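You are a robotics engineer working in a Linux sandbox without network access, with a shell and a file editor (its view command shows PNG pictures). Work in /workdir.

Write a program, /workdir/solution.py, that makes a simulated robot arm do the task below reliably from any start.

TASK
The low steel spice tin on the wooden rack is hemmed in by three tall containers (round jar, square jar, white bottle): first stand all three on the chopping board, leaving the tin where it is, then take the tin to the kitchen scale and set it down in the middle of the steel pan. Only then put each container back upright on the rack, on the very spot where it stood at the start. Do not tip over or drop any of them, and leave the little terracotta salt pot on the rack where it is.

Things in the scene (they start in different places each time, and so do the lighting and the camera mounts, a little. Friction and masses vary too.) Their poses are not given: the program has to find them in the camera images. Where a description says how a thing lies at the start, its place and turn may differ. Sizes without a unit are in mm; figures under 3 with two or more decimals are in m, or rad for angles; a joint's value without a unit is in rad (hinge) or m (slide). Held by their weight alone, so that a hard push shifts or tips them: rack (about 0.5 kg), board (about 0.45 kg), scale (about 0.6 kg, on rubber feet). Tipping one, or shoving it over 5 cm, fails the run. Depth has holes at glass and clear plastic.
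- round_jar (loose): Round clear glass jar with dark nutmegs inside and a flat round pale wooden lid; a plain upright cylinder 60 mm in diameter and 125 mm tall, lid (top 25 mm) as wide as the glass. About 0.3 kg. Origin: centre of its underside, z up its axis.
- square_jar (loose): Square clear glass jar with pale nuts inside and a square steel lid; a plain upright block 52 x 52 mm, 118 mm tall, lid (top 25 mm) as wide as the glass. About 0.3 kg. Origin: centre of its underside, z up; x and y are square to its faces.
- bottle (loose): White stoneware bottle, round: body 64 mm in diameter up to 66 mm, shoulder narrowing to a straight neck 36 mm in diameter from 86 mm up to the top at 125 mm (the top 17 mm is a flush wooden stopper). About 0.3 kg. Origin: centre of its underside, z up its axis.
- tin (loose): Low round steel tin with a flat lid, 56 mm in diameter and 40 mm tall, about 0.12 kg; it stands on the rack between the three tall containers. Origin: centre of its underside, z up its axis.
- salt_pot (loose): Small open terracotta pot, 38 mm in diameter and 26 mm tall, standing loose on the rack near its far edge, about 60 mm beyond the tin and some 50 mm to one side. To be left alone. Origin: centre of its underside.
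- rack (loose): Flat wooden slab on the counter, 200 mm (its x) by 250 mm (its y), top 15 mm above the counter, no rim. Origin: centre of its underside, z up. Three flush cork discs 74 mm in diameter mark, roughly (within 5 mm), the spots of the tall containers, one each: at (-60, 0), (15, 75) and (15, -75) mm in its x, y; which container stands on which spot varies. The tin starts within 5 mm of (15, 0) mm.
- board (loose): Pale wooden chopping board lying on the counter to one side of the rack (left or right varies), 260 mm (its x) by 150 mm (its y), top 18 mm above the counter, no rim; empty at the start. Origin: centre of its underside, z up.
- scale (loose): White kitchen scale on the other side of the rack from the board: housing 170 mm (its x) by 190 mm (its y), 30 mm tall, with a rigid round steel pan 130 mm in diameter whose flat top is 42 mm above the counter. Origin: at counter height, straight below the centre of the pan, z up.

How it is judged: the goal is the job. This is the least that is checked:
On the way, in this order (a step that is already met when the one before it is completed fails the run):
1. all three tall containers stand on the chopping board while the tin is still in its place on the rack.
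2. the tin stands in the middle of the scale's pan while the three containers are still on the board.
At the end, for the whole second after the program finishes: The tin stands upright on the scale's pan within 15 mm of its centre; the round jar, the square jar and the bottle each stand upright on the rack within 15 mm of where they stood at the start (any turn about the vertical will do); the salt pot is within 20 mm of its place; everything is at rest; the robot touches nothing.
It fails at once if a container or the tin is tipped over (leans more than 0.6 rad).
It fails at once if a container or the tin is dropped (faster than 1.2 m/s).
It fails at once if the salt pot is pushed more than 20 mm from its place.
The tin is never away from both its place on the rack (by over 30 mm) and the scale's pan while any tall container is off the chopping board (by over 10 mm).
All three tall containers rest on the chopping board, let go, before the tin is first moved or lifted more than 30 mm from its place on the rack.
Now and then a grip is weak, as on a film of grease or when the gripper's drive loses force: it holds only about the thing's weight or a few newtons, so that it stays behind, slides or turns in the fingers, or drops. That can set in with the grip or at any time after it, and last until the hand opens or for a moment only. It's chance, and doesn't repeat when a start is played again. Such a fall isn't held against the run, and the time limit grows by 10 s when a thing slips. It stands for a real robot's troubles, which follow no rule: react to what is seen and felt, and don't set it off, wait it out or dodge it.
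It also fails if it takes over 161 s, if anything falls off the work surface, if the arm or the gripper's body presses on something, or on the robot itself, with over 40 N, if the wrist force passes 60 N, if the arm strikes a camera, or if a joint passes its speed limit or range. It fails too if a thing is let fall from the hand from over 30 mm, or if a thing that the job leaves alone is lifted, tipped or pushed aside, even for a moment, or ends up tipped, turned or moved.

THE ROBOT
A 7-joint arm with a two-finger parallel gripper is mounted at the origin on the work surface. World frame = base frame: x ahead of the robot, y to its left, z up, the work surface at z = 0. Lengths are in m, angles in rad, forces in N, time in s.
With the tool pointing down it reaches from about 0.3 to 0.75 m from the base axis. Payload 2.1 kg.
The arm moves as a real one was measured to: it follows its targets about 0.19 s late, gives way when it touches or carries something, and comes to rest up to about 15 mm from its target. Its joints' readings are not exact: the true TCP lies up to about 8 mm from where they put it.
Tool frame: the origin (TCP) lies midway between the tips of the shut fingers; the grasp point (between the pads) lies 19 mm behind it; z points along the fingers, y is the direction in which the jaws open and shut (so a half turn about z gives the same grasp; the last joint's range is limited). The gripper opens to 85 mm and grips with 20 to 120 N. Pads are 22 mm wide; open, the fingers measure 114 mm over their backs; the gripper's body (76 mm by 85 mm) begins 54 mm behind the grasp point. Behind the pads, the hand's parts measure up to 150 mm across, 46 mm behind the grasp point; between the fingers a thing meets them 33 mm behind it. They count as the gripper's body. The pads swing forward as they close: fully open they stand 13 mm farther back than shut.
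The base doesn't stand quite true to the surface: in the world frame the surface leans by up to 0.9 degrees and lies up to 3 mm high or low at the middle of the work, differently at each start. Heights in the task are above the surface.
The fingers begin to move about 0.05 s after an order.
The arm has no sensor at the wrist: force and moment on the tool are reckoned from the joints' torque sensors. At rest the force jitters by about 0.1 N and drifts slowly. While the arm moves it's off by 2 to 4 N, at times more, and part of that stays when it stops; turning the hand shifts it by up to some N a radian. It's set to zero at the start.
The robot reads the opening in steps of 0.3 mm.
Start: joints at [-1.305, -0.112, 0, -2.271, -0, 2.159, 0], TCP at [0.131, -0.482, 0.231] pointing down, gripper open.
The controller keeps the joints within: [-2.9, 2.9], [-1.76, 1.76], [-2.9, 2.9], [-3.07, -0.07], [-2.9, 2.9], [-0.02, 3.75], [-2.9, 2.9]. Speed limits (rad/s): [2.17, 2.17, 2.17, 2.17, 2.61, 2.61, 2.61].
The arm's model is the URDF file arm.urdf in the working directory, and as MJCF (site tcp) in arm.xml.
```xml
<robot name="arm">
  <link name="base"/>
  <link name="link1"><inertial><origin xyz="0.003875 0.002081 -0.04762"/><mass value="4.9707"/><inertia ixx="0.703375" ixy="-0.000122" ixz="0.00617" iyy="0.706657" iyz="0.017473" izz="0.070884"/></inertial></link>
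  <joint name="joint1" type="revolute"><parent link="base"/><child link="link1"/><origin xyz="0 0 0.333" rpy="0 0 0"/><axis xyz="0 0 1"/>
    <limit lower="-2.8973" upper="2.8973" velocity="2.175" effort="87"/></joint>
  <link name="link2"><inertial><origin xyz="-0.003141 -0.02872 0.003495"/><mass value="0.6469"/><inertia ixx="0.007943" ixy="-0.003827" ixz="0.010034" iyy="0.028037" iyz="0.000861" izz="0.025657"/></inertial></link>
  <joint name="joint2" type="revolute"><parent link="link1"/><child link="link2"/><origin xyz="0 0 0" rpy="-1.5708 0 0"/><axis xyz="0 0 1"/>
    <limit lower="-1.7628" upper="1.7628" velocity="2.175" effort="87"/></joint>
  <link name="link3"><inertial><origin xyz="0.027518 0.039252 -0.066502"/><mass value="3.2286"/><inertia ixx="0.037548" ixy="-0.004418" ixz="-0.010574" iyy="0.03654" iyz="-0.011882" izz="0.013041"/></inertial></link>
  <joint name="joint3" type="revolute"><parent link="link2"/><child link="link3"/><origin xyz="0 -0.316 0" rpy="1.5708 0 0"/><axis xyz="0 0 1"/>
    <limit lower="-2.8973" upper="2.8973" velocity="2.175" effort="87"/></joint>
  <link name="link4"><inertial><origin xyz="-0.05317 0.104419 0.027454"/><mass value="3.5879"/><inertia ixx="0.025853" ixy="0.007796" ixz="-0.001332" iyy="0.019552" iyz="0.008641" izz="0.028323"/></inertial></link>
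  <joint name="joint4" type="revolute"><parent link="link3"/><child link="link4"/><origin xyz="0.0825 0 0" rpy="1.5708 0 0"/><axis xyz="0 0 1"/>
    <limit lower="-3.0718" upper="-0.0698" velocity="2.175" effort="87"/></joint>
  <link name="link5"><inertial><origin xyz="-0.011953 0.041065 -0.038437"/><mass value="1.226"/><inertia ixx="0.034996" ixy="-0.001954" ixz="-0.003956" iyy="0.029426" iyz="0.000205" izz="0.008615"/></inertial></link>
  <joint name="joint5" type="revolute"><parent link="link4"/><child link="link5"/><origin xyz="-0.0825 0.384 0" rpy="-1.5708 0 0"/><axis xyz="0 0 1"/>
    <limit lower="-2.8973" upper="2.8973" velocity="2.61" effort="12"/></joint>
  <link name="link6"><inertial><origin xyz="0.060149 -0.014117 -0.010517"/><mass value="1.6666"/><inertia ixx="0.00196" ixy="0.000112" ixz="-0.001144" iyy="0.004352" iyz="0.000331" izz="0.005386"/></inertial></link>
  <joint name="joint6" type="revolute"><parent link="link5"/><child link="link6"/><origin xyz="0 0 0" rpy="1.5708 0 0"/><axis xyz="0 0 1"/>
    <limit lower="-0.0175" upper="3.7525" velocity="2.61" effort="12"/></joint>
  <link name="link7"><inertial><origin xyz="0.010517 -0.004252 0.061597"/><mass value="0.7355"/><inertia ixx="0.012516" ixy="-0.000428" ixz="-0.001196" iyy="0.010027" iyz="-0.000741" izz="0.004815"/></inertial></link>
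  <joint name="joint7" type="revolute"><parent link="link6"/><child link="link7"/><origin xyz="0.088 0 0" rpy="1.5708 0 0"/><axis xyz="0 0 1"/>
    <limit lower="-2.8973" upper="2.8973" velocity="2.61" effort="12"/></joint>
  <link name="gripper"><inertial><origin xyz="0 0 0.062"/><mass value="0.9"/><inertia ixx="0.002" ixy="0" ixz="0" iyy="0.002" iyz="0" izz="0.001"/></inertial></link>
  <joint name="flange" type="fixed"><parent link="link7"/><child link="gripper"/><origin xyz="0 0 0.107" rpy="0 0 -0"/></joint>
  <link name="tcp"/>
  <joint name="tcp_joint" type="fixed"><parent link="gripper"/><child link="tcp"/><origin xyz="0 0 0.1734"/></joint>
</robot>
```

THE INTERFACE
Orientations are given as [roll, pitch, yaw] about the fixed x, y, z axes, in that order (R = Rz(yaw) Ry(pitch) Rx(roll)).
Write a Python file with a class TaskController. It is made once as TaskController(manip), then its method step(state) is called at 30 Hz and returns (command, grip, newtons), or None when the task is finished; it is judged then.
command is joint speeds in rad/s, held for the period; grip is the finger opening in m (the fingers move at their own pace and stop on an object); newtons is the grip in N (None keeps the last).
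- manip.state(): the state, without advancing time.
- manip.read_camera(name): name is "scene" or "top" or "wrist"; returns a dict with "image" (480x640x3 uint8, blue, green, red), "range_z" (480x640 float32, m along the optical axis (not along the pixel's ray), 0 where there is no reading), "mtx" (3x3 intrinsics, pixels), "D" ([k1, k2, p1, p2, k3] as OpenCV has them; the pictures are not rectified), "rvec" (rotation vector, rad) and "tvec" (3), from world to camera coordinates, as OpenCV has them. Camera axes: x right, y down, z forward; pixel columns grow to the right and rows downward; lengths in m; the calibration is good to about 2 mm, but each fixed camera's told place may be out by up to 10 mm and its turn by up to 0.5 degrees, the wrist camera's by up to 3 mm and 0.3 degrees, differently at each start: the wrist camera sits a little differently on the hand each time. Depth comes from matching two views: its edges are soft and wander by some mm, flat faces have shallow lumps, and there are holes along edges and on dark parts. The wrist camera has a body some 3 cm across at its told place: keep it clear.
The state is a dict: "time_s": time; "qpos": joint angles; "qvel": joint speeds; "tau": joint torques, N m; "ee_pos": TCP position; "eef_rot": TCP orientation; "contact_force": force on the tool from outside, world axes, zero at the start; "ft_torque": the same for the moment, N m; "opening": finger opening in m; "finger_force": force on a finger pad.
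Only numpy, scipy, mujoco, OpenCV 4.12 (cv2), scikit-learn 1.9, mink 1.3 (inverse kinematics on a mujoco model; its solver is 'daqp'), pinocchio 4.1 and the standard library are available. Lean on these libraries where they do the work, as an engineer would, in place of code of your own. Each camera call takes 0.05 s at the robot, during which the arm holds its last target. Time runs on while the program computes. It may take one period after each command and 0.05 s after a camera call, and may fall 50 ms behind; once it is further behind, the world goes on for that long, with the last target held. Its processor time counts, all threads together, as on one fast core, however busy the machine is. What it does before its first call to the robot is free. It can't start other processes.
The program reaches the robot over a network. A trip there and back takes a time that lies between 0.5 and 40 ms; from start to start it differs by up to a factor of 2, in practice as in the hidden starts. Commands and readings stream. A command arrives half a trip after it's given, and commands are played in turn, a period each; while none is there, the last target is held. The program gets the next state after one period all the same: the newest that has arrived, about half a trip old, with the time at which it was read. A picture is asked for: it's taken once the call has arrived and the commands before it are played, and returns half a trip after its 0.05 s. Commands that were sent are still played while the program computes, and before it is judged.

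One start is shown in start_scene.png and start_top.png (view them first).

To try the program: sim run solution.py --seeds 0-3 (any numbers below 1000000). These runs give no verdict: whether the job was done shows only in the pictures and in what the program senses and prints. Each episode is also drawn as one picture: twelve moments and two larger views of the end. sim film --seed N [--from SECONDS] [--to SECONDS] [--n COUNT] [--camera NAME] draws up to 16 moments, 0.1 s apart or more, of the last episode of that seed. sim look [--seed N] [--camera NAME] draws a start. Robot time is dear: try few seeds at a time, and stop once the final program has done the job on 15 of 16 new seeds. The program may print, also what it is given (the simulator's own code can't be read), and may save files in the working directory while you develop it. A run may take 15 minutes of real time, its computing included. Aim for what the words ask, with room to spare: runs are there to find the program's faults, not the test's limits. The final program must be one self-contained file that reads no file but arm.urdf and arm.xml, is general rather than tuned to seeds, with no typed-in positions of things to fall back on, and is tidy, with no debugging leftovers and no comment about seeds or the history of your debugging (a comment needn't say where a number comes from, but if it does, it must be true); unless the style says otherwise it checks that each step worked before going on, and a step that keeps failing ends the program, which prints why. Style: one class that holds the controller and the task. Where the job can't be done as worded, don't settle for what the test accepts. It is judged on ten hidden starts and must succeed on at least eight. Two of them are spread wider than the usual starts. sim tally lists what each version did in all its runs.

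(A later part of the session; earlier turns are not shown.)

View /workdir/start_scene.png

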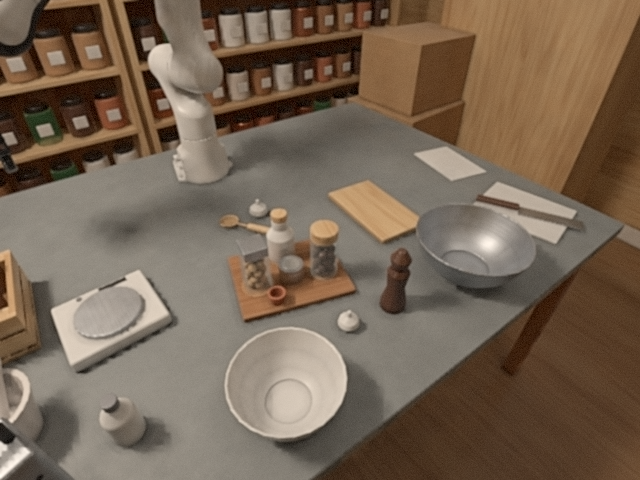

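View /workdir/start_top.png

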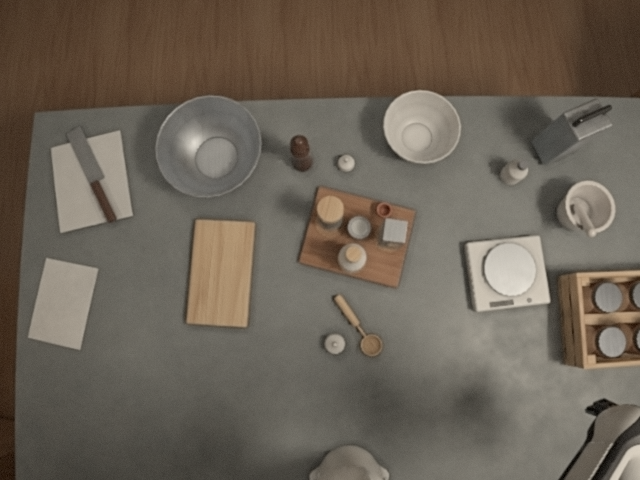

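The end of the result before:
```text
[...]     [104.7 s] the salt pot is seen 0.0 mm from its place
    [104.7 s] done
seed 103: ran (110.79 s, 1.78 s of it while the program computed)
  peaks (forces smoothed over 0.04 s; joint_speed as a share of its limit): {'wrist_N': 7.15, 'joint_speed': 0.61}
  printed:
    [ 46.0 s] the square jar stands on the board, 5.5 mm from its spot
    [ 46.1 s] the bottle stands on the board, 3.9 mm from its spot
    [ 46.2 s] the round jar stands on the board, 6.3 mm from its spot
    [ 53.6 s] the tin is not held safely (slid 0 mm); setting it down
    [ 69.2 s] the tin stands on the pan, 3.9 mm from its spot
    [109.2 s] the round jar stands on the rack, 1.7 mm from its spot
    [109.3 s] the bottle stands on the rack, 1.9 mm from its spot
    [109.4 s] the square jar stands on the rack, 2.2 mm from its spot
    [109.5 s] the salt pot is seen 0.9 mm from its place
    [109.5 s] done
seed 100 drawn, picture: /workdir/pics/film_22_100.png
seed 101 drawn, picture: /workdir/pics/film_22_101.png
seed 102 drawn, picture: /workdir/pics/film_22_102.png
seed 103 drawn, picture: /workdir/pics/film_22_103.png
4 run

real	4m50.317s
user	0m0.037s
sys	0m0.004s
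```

```bash
cd /workdir; sim run solution.py --seeds 104-107 | grep -v "on the board,"; cat > dev/ends.py <<'E'
import cv2,numpy as np,glob,sys
I=[cv2.imread(sorted(glob.glob(f'/workdir/pics/film_*_{s}.png'))[-1])[675:] for s in range(int(sys.argv[1]),int(sys.argv[1])+8)]
I=[np.hstack([i[:,80:520],i[:,680:1160]]) for i in I]
cv2.imwrite('/tmp/m.png',np.vstack([np.hstack(I[i:i+2]) for i in(0,2,4,6)]))
E
python dev/ends.py 100
```

View /tmp/m.png

```text
seed 104: ran (105.56 s, 1.79 s of it while the program computed)
  peaks (forces smoothed over 0.04 s; joint_speed as a share of its limit): {'wrist_N': 8.38, 'joint_speed': 0.45}
  printed:
    [ 63.0 s] the tin stands on the pan, 4.2 mm from its spot
    [104.0 s] the square jar stands on the rack, 1.7 mm from its spot
    [104.1 s] the round jar stands on the rack, 0.8 mm from its spot
    [104.2 s] the bottle stands on the rack, 1.1 mm from its spot
    [104.3 s] the salt pot is seen 3.6 mm from its place
    [104.3 s] done
seed 105: ran (107.82 s, 1.87 s of it while the program computed)
  peaks (forces smoothed over 0.04 s; joint_speed as a share of its limit): {'wrist_N': 6.27, 'joint_speed': 0.52}
  printed:
    [ 64.3 s] the tin stands on the pan, 2.7 mm from its spot
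    [106.2 s] the round jar stands on the rack, 0.6 mm from its spot
    [106.3 s] the square jar stands on the rack, 2.4 mm from its spot
    [106.5 s] the bottle stands on the rack, 1.0 mm from its spot
    [106.5 s] the salt pot is seen 0.0 mm from its place
    [106.5 s] done
seed 106: ran (107.05 s, 2.08 s of it while the program computed)
  peaks (forces smoothed over 0.04 s; joint_speed as a share of its limit): {'wrist_N': 7.3, 'joint_speed': 0.43}
  printed:
    [ 64.5 s] the tin stands on the pan, 3.7 mm from its spot
    [105.5 s] the bottle stands on the rack, 0.9 mm from its spot
    [105.6 s] the square jar stands on the rack, 1.7 mm from its spot
    [105.7 s] the round jar stands on the rack, 0.5 mm from its spot
    [105.8 s] the salt pot is seen 0.0 mm from its place
    [105.8 s] done
seed 107: ran (105.37 s, 1.75 s of it while the program computed)
  peaks (forces smoothed over 0.04 s; joint_speed as a share of its limit): {'wrist_N': 6.09, 'joint_speed': 0.44}
  printed:
    [ 63.1 s] the tin stands on the pan, 3.9 mm from its spot
    [103.8 s] the bottle stands on the rack, 1.0 mm from its spot
    [103.9 s] the square jar stands on the rack, 2.4 mm from its spot
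    [104.0 s] the round jar stands on the rack, 0.8 mm from its spot
    [104.1 s] the salt pot is seen 0.0 mm from its place
    [104.1 s] done
seed 104 drawn, picture: /workdir/pics/film_26_104.png
seed 105 drawn, picture: /workdir/pics/film_26_105.png
seed 106 drawn, picture: /workdir/pics/film_26_106.png
seed 107 drawn, picture: /workdir/pics/film_26_107.png
4 run
```

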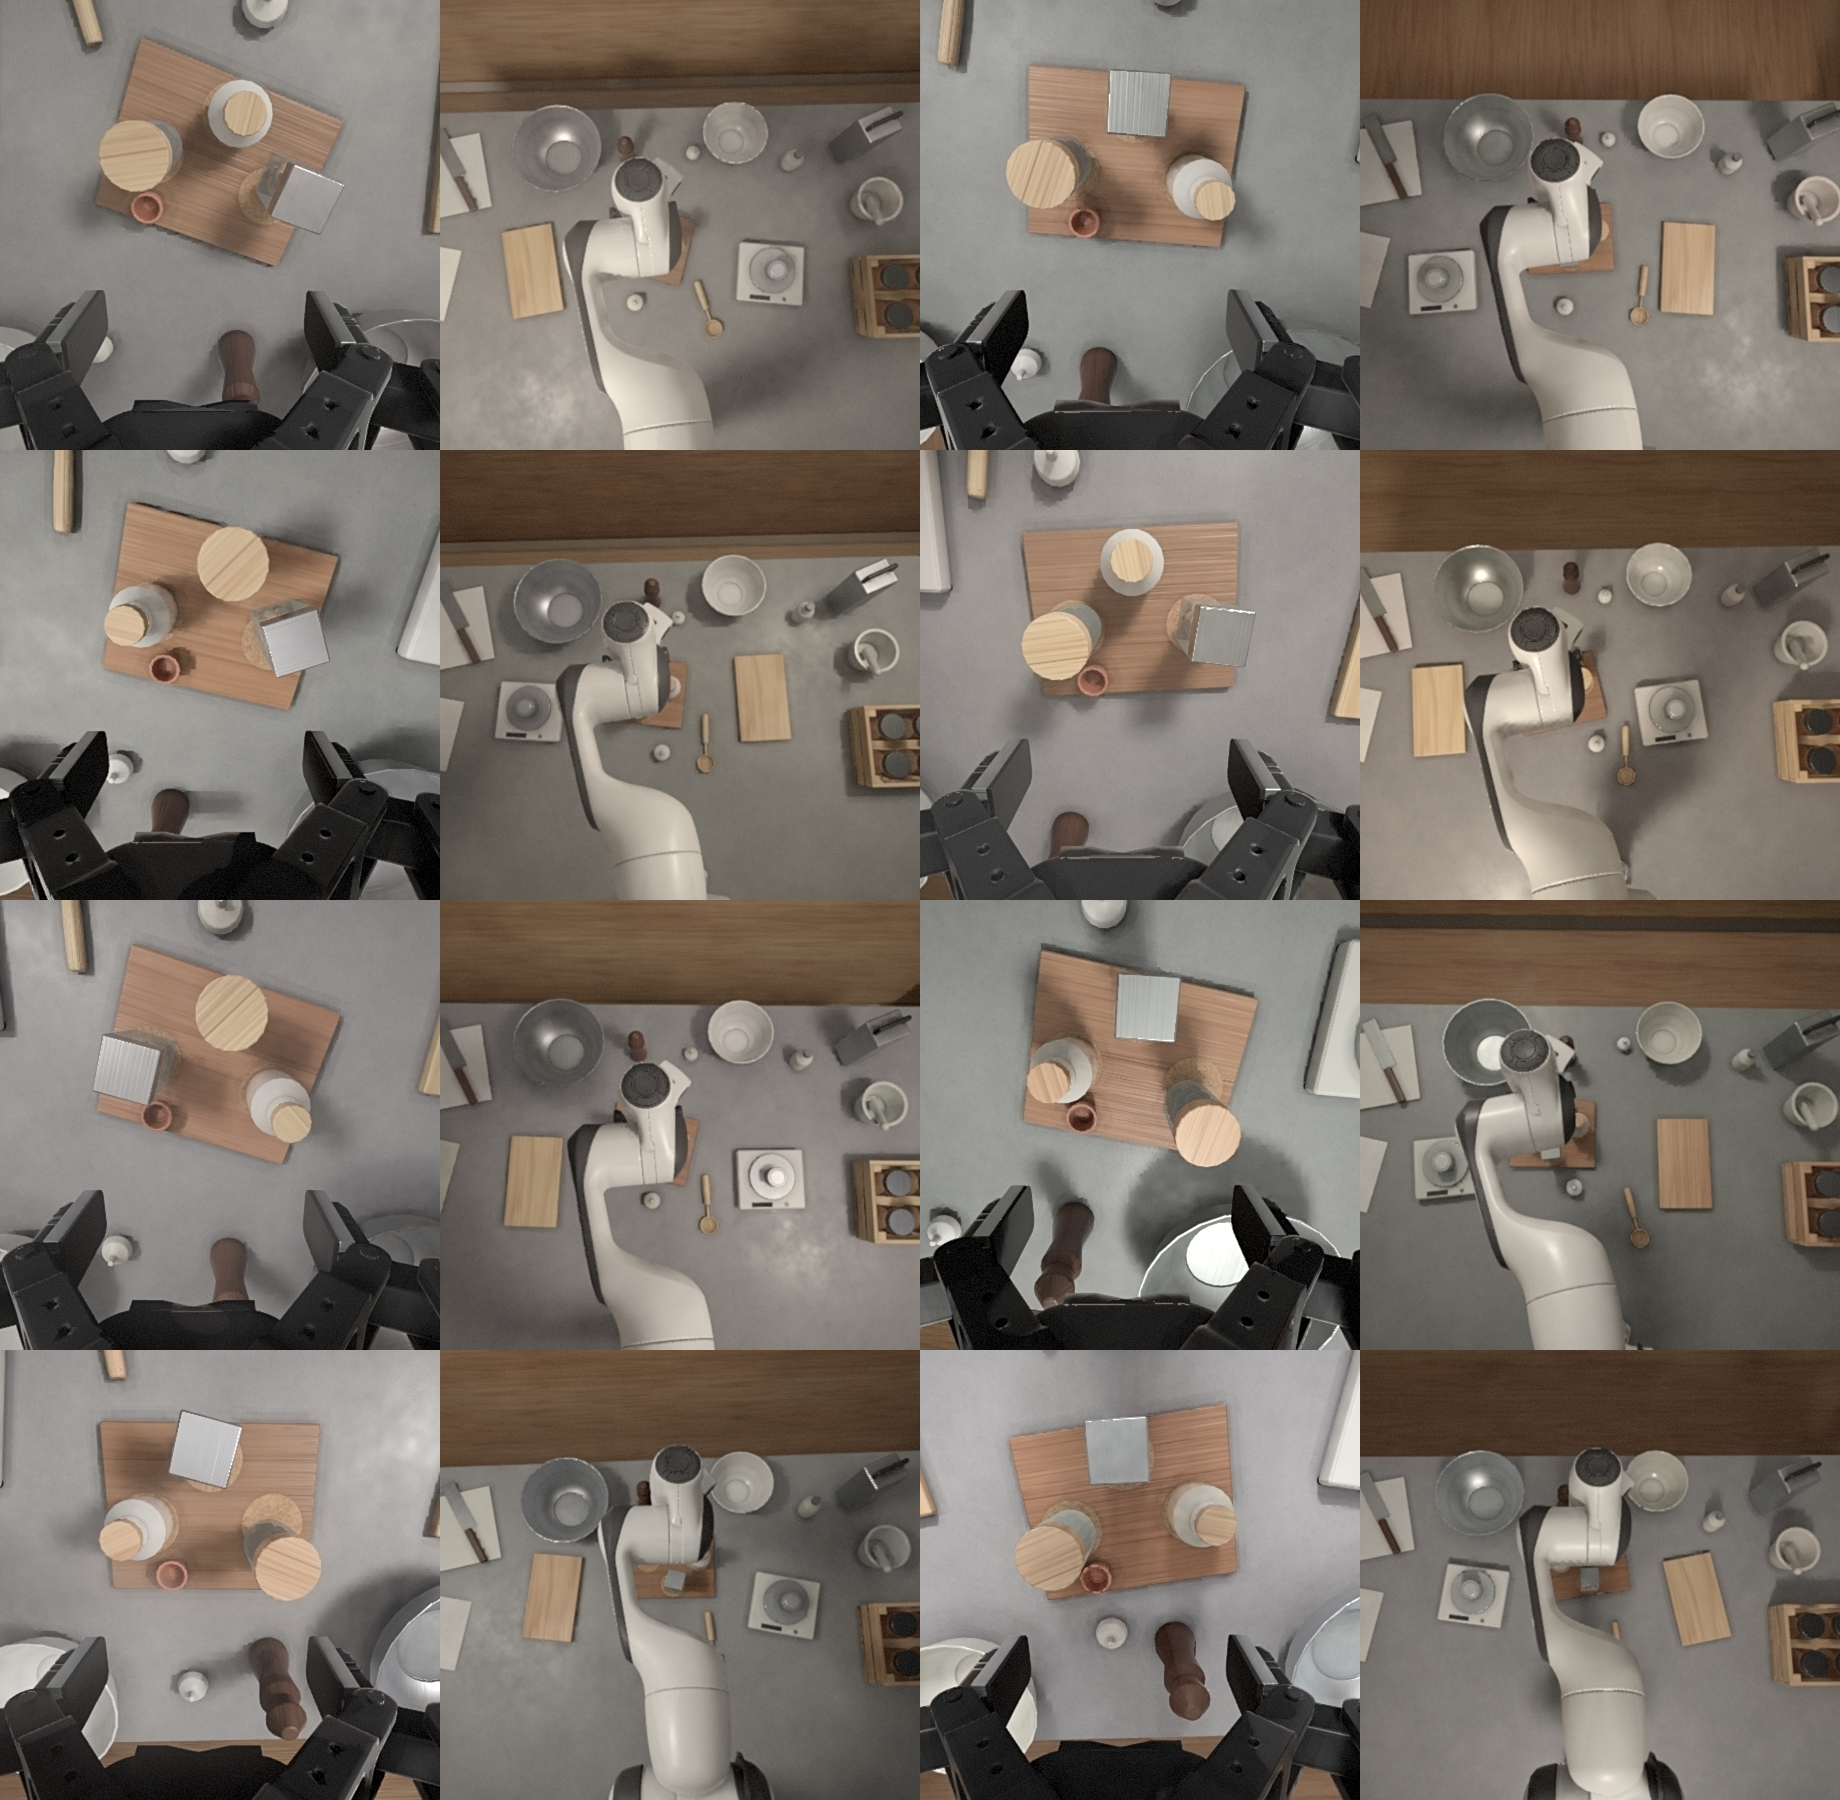

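```bash
cd /workdir; python -c "
import cv2,numpy as np
I=cv2.imread('pics/film_26_104.png');a=I[:225,:300];b=I[450:675,900:]
f=lambda x:cv2.resize(x[60:170,70:190],None,fx=5,fy=5,interpolation=cv2.INTER_CUBIC)
cv2.imwrite('/tmp/d.png',np.hstack([f(a),f(b),f(cv2.convertScaleAbs(cv2.absdiff(a,b),alpha=6))]))"
sim run solution.py --seeds 108-111; sim run solution.py --seeds 112-115; python dev/ends.py 108
```

View /tmp/d.png

View /tmp/m.png

```text
seed 108: ran (105.67 s, 1.68 s of it while the program computed)
  peaks (forces smoothed over 0.04 s; joint_speed as a share of its limit): {'wrist_N': 5.39, 'joint_speed': 0.49}
  printed:
    [ 46.7 s] the round jar stands on the board, 4.7 mm from its spot
    [ 46.8 s] the square jar stands on the board, 7.4 mm from its spot
    [ 46.9 s] the bottle stands on the board, 4.6 mm from its spot
    [ 63.5 s] the tin stands on the pan, 2.1 mm from its spot
    [104.1 s] the bottle stands on the rack, 1.3 mm from its spot
    [104.2 s] the square jar stands on the rack, 1.9 mm from its spot
    [104.3 s] the round jar stands on the rack, 0.5 mm from its spot
    [104.4 s] the salt pot is seen 0.0 mm from its place
    [104.4 s] done
seed 109: ran (101.04 s, 1.51 s of it while the program computed)
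  peaks (forces smoothed over 0.04 s; joint_speed as a share of its limit): {'wrist_N': 6.61, 'joint_speed': 0.43}
  printed:
    [ 44.3 s] the bottle stands on the board, 3.8 mm from its spot
    [ 44.4 s] the square jar stands on the board, 6.3 mm from its spot
    [ 44.5 s] the round jar stands on the board, 2.9 mm from its spot
    [ 60.9 s] the tin stands on the pan, 2.8 mm from its spot
    [ 99.5 s] the round jar stands on the rack, 1.3 mm from its spot
    [ 99.6 s] the square jar stands on the rack, 1.6 mm from its spot
    [ 99.7 s] the bottle stands on the rack, 1.9 mm from its spot
    [ 99.7 s] the salt pot is seen 0.0 mm from its place
    [ 99.7 s] done
seed 110: ran (103.11 s, 1.52 s of it while the program computed)
  peaks (forces smoothed over 0.04 s; joint_speed as a share of its limit): {'wrist_N': 6.31, 'joint_speed': 0.52}
  printed:
    [ 45.1 s] the square jar stands on the board, 4.1 mm from its spot
    [ 45.2 s] the bottle stands on the board, 4.4 mm from its spot
    [ 45.3 s] the round jar stands on the board, 3.3 mm from its spot
    [ 61.9 s] the tin stands on the pan, 4.3 mm from its spot
    [101.5 s] the round jar stands on the rack, 1.2 mm from its spot
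    [101.6 s] the bottle stands on the rack, 1.7 mm from its spot
    [101.8 s] the square jar stands on the rack, 1.3 mm from its spot
    [101.8 s] the salt pot is seen 2.0 mm from its place
    [101.8 s] done
seed 111: ran (102.55 s, 1.64 s of it while the program computed)
  peaks (forces smoothed over 0.04 s; joint_speed as a share of its limit): {'wrist_N': 4.7, 'joint_speed': 0.46}
  printed:
    [ 45.1 s] the bottle stands on the board, 4.6 mm from its spot
    [ 45.2 s] the square jar stands on the board, 7.2 mm from its spot
    [ 45.3 s] the round jar stands on the board, 2.4 mm from its spot
    [ 61.5 s] the tin stands on the pan, 2.8 mm from its spot
    [101.0 s] the round jar stands on the rack, 1.0 mm from its spot
    [101.1 s] the square jar stands on the rack, 1.9 mm from its spot
    [101.2 s] the bottle stands on the rack, 0.1 mm from its spot
    [101.2 s] the salt pot is seen 0.0 mm from its place
    [101.2 s] done
seed 108 drawn, picture: /workdir/pics/film_30_108.png
seed 109 drawn, picture: /workdir/pics/film_30_109.png
seed 110 drawn, picture: /workdir/pics/film_30_110.png
seed 111 drawn, picture: /workdir/pics/film_30_111.png
4 run
seed 112: ran (103.2 s, 1.44 s of it while the program computed)
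  peaks (forces smoothed over 0.04 s; joint_speed as a share of its limit): {'wrist_N': 5.13, 'joint_speed': 0.46}
  printed:
    [ 44.5 s] the square jar stands on the board, 5.4 mm from its spot
    [ 44.6 s] the bottle stands on the board, 3.4 mm from its spot
    [ 44.7 s] the round jar stands on the board, 7.3 mm from its spot
    [ 61.5 s] the tin stands on the pan, 4.3 mm from its spot
    [101.6 s] the round jar stands on the rack, 1.3 mm from its spot
    [101.7 s] the bottle stands on the rack, 1.2 mm from its spot
    [101.8 s] the square jar stands on the rack, 0.7 mm from its spot
    [101.9 s] the salt pot is seen 3.0 mm from its place
    [101.9 s] done
seed 113: ran (104.42 s, 1.59 s of it while the program computed)
  peaks (forces smoothed over 0.04 s; joint_speed as a share of its limit): {'wrist_N': 6.07, 'joint_speed': 0.54}
  printed:
    [ 44.7 s] the bottle stands on the board, 2.1 mm from its spot
    [ 44.9 s] the round jar stands on the board, 1.8 mm from its spot
    [ 45.0 s] the square jar stands on the board, 6.1 mm from its spot
    [ 63.5 s] the tin stands on the pan, 4.0 mm from its spot
    [102.8 s] the square jar stands on the rack, 0.9 mm from its spot
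    [103.0 s] the round jar stands on the rack, 1.3 mm from its spot
    [103.1 s] the bottle stands on the rack, 0.9 mm from its spot
    [103.1 s] the salt pot is seen 0.0 mm from its place
    [103.1 s] done
seed 114: ran (104.72 s, 1.54 s of it while the program computed)
  peaks (forces smoothed over 0.04 s; joint_speed as a share of its limit): {'wrist_N': 7.53, 'joint_speed': 0.4}
  printed:
    [ 46.0 s] the square jar stands on the board, 4.1 mm from its spot
    [ 46.1 s] the bottle stands on the board, 5.8 mm from its spot
    [ 46.2 s] the round jar stands on the board, 3.3 mm from its spot
    [ 62.2 s] the tin stands on the pan, 3.0 mm from its spot
    [103.1 s] the round jar stands on the rack, 0.6 mm from its spot
    [103.2 s] the bottle stands on the rack, 0.7 mm from its spot
    [103.4 s] the square jar stands on the rack, 0.8 mm from its spot
    [103.4 s] the salt pot is seen 0.9 mm from its place
    [103.4 s] done
seed 115: ran (106.11 s, 1.44 s of it while the program computed)
  peaks (forces smoothed over 0.04 s; joint_speed as a share of its limit): {'wrist_N': 5.94, 'joint_speed': 0.48}
  printed:
    [ 46.3 s] the square jar stands on the board, 4.9 mm from its spot
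    [ 46.4 s] the bottle stands on the board, 2.0 mm from its spot
    [ 46.5 s] the round jar stands on the board, 3.8 mm from its spot
    [ 64.3 s] the tin stands on the pan, 3.9 mm from its spot
    [104.5 s] the round jar stands on the rack, 1.0 mm from its spot
    [104.6 s] the bottle stands on the rack, 1.6 mm from its spot
    [104.8 s] the square jar stands on the rack, 2.2 mm from its spot
    [104.8 s] the salt pot is seen 0.9 mm from its place
    [104.8 s] done
seed 112 drawn, picture: /workdir/pics/film_34_112.png
seed 113 drawn, picture: /workdir/pics/film_34_113.png
seed 114 drawn, picture: /workdir/pics/film_34_114.png
seed 115 drawn, picture: /workdir/pics/film_34_115.png
4 run
```

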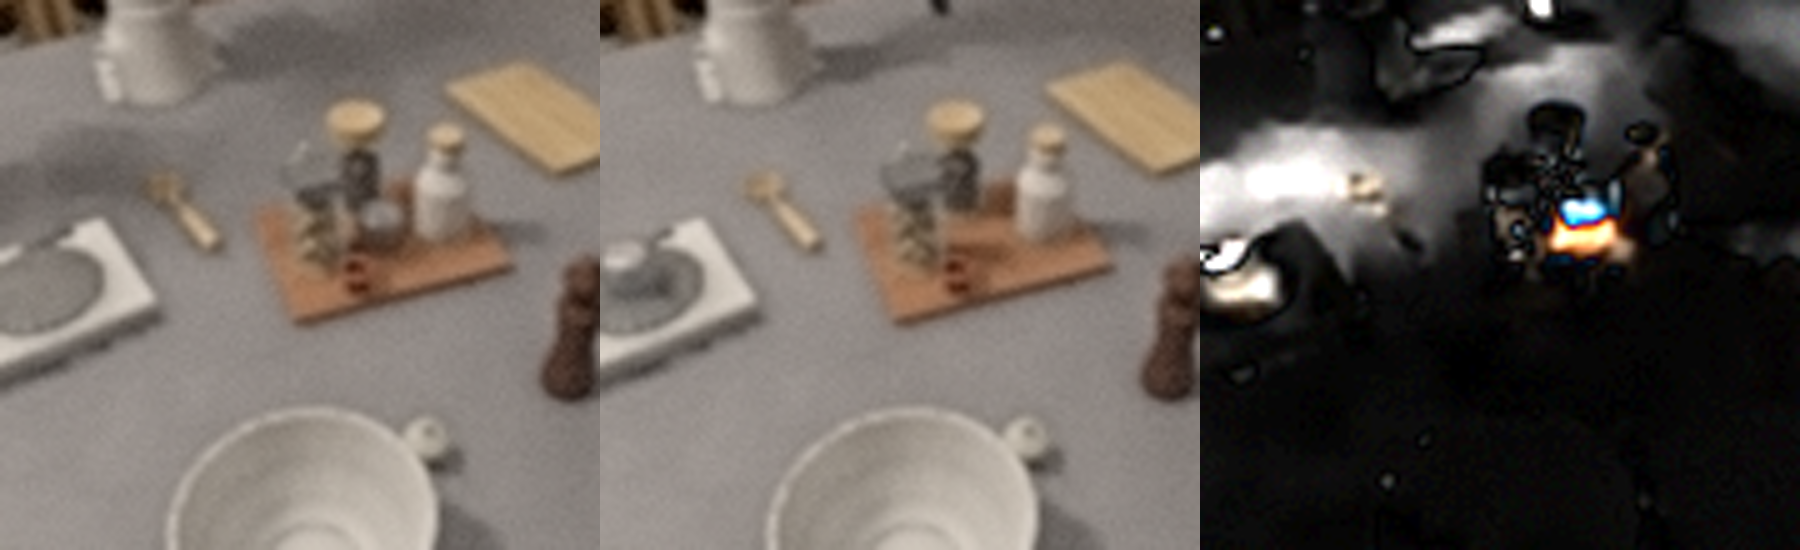

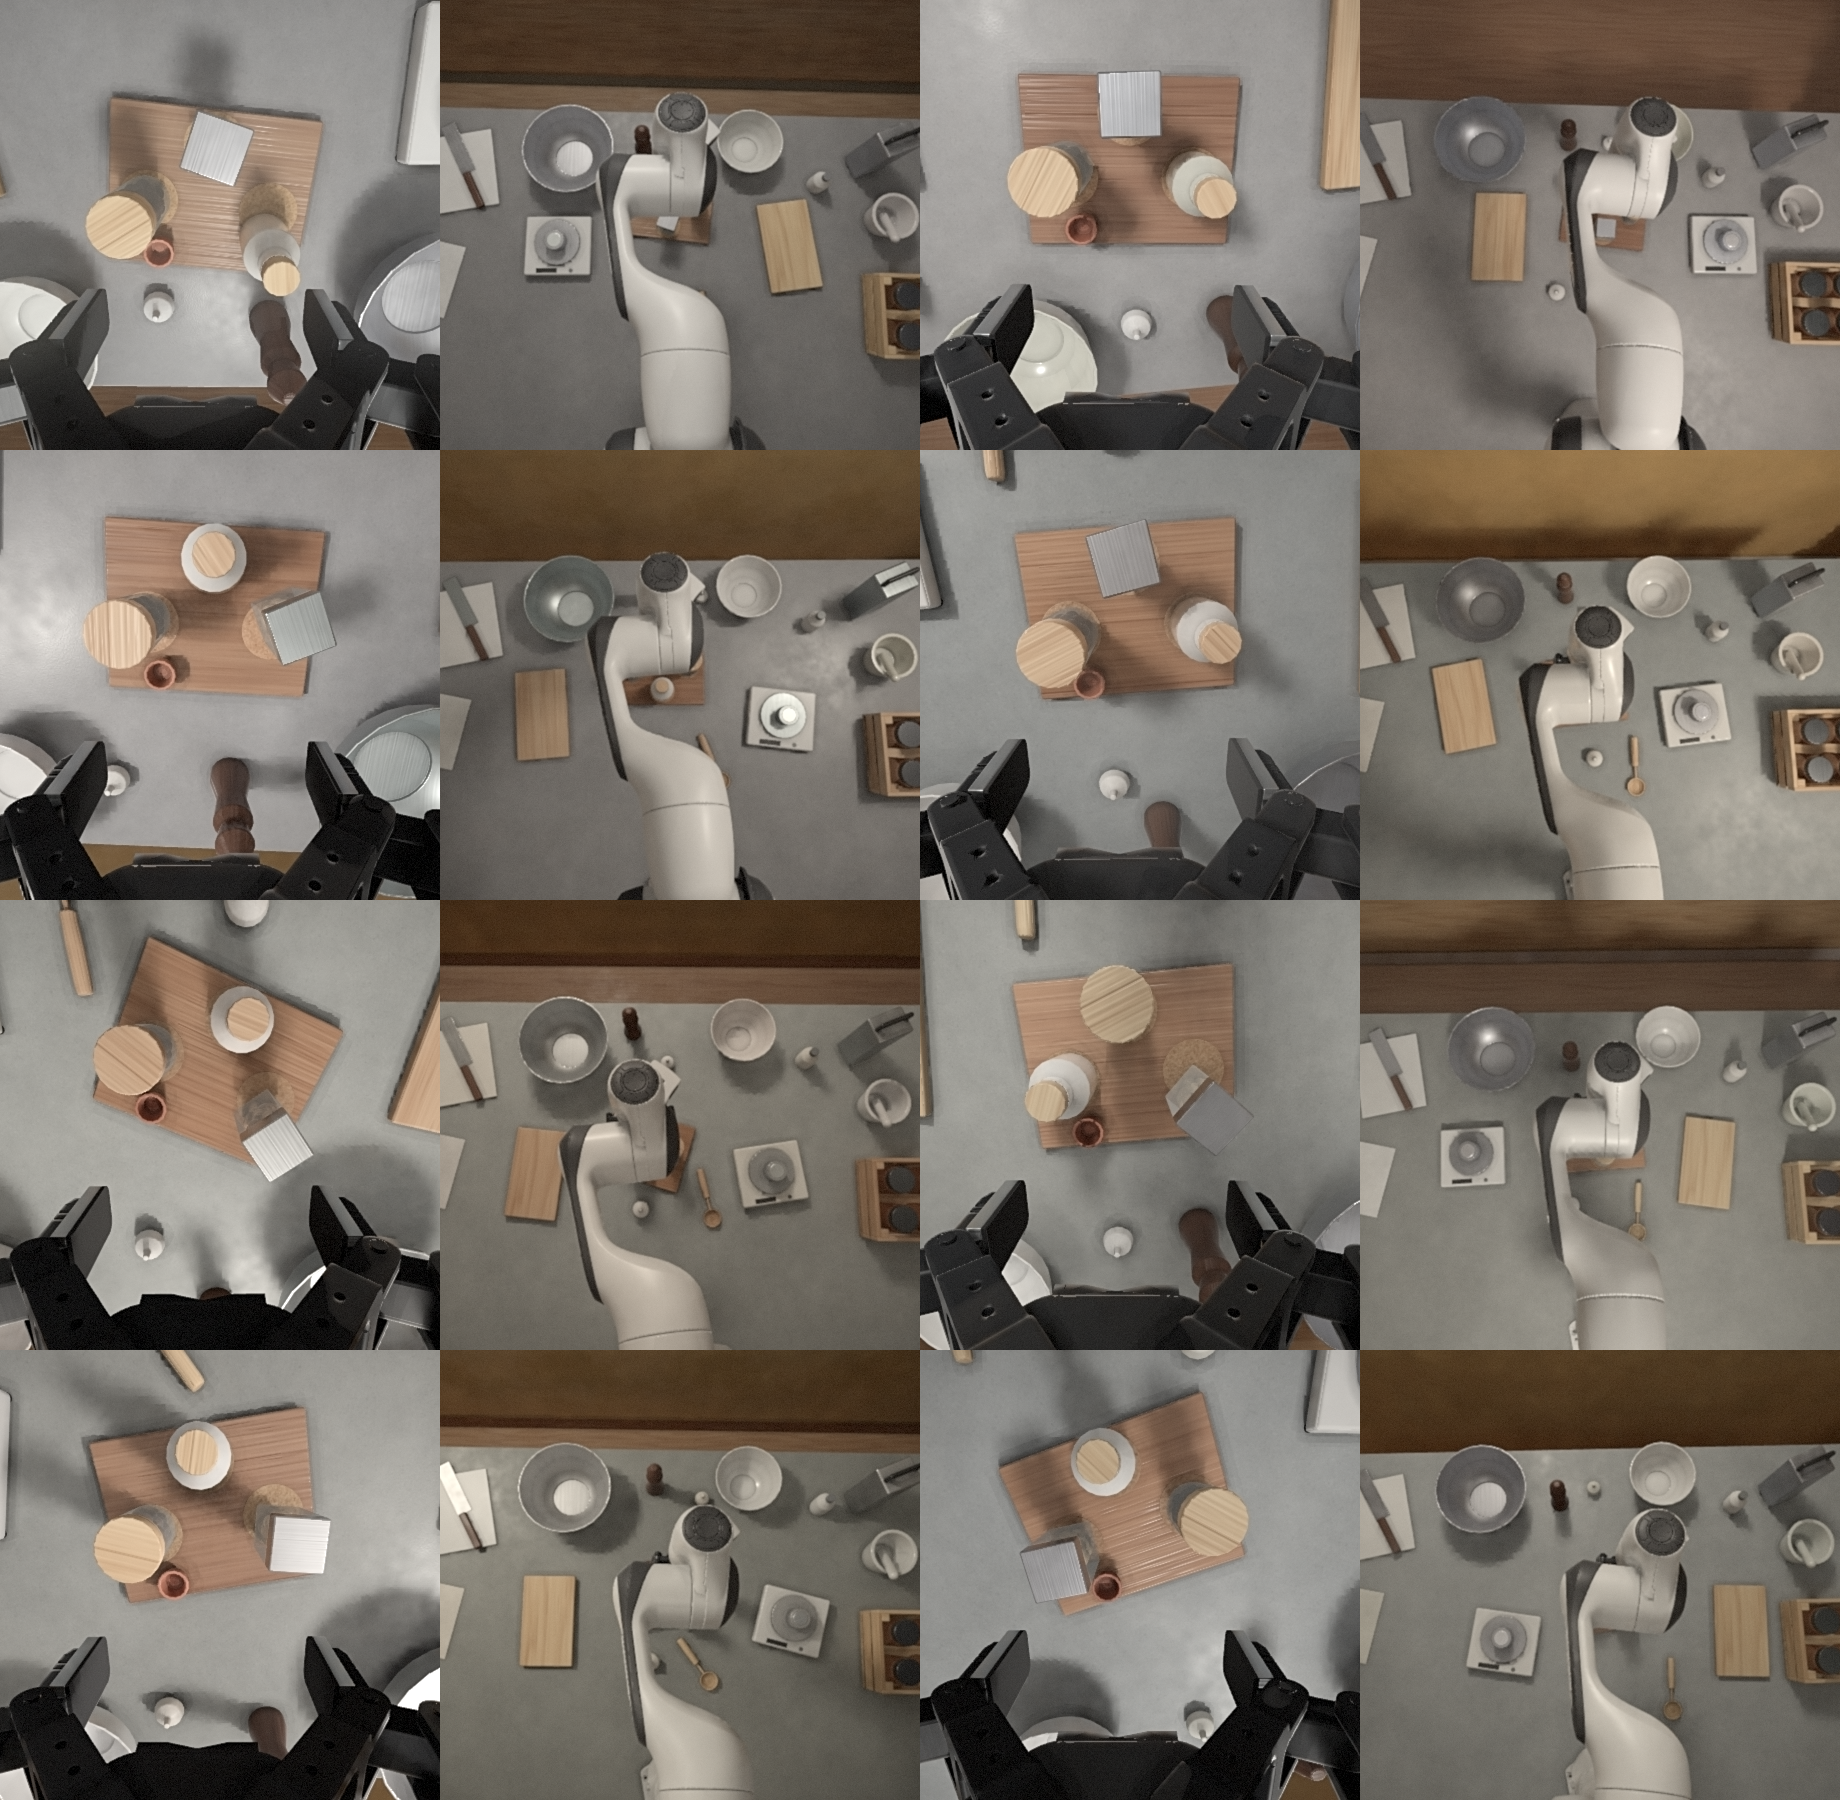

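```bash
cd /workdir; sim tally; grep -c INJECT dev/all.txt; grep -niE "seed|pickle|open\(|debug" solution.py; rm -rf dev/logs __pycache__
```

```text
version 1, dev/p0.py: 4 runs, on seeds 0-3; peak wrist force 0 N, highest fall 0 mm, largest shift of a thing to be left alone 0 mm
version 2, dev/p1.py: 1 runs, on seeds 0; peak wrist force 1 N, highest fall 0 mm, largest shift of a thing to be left alone 0 mm
version 3, dev/logged.py: 2 runs, on seeds 0-1; peak wrist force 13 N, highest fall 0 mm, largest shift of a thing to be left alone 4 mm
version 4, dev/logged.py: 4 runs, on seeds 1-4; peak wrist force 8 N, highest fall 0 mm, largest shift of a thing to be left alone 3 mm
version 5, dev/logged.py: 3 runs, on seeds 5-7; peak wrist force 14 N, highest fall 33 mm, largest shift of a thing to be left alone 364 mm
version 6, dev/logged.py: 2 runs, on seeds 8-9; peak wrist force 6 N, highest fall 27 mm, largest shift of a thing to be left alone 444 mm
version 7, dev/logged.py: 2 runs, on seeds 9-10; peak wrist force 7 N, highest fall 25 mm, largest shift of a thing to be left alone 458 mm
version 8, solution.py as it stands: 16 runs, on seeds 100-115; peak wrist force 8 N, highest fall 0 mm, largest shift of a thing to be left alone 3 mm
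22
```

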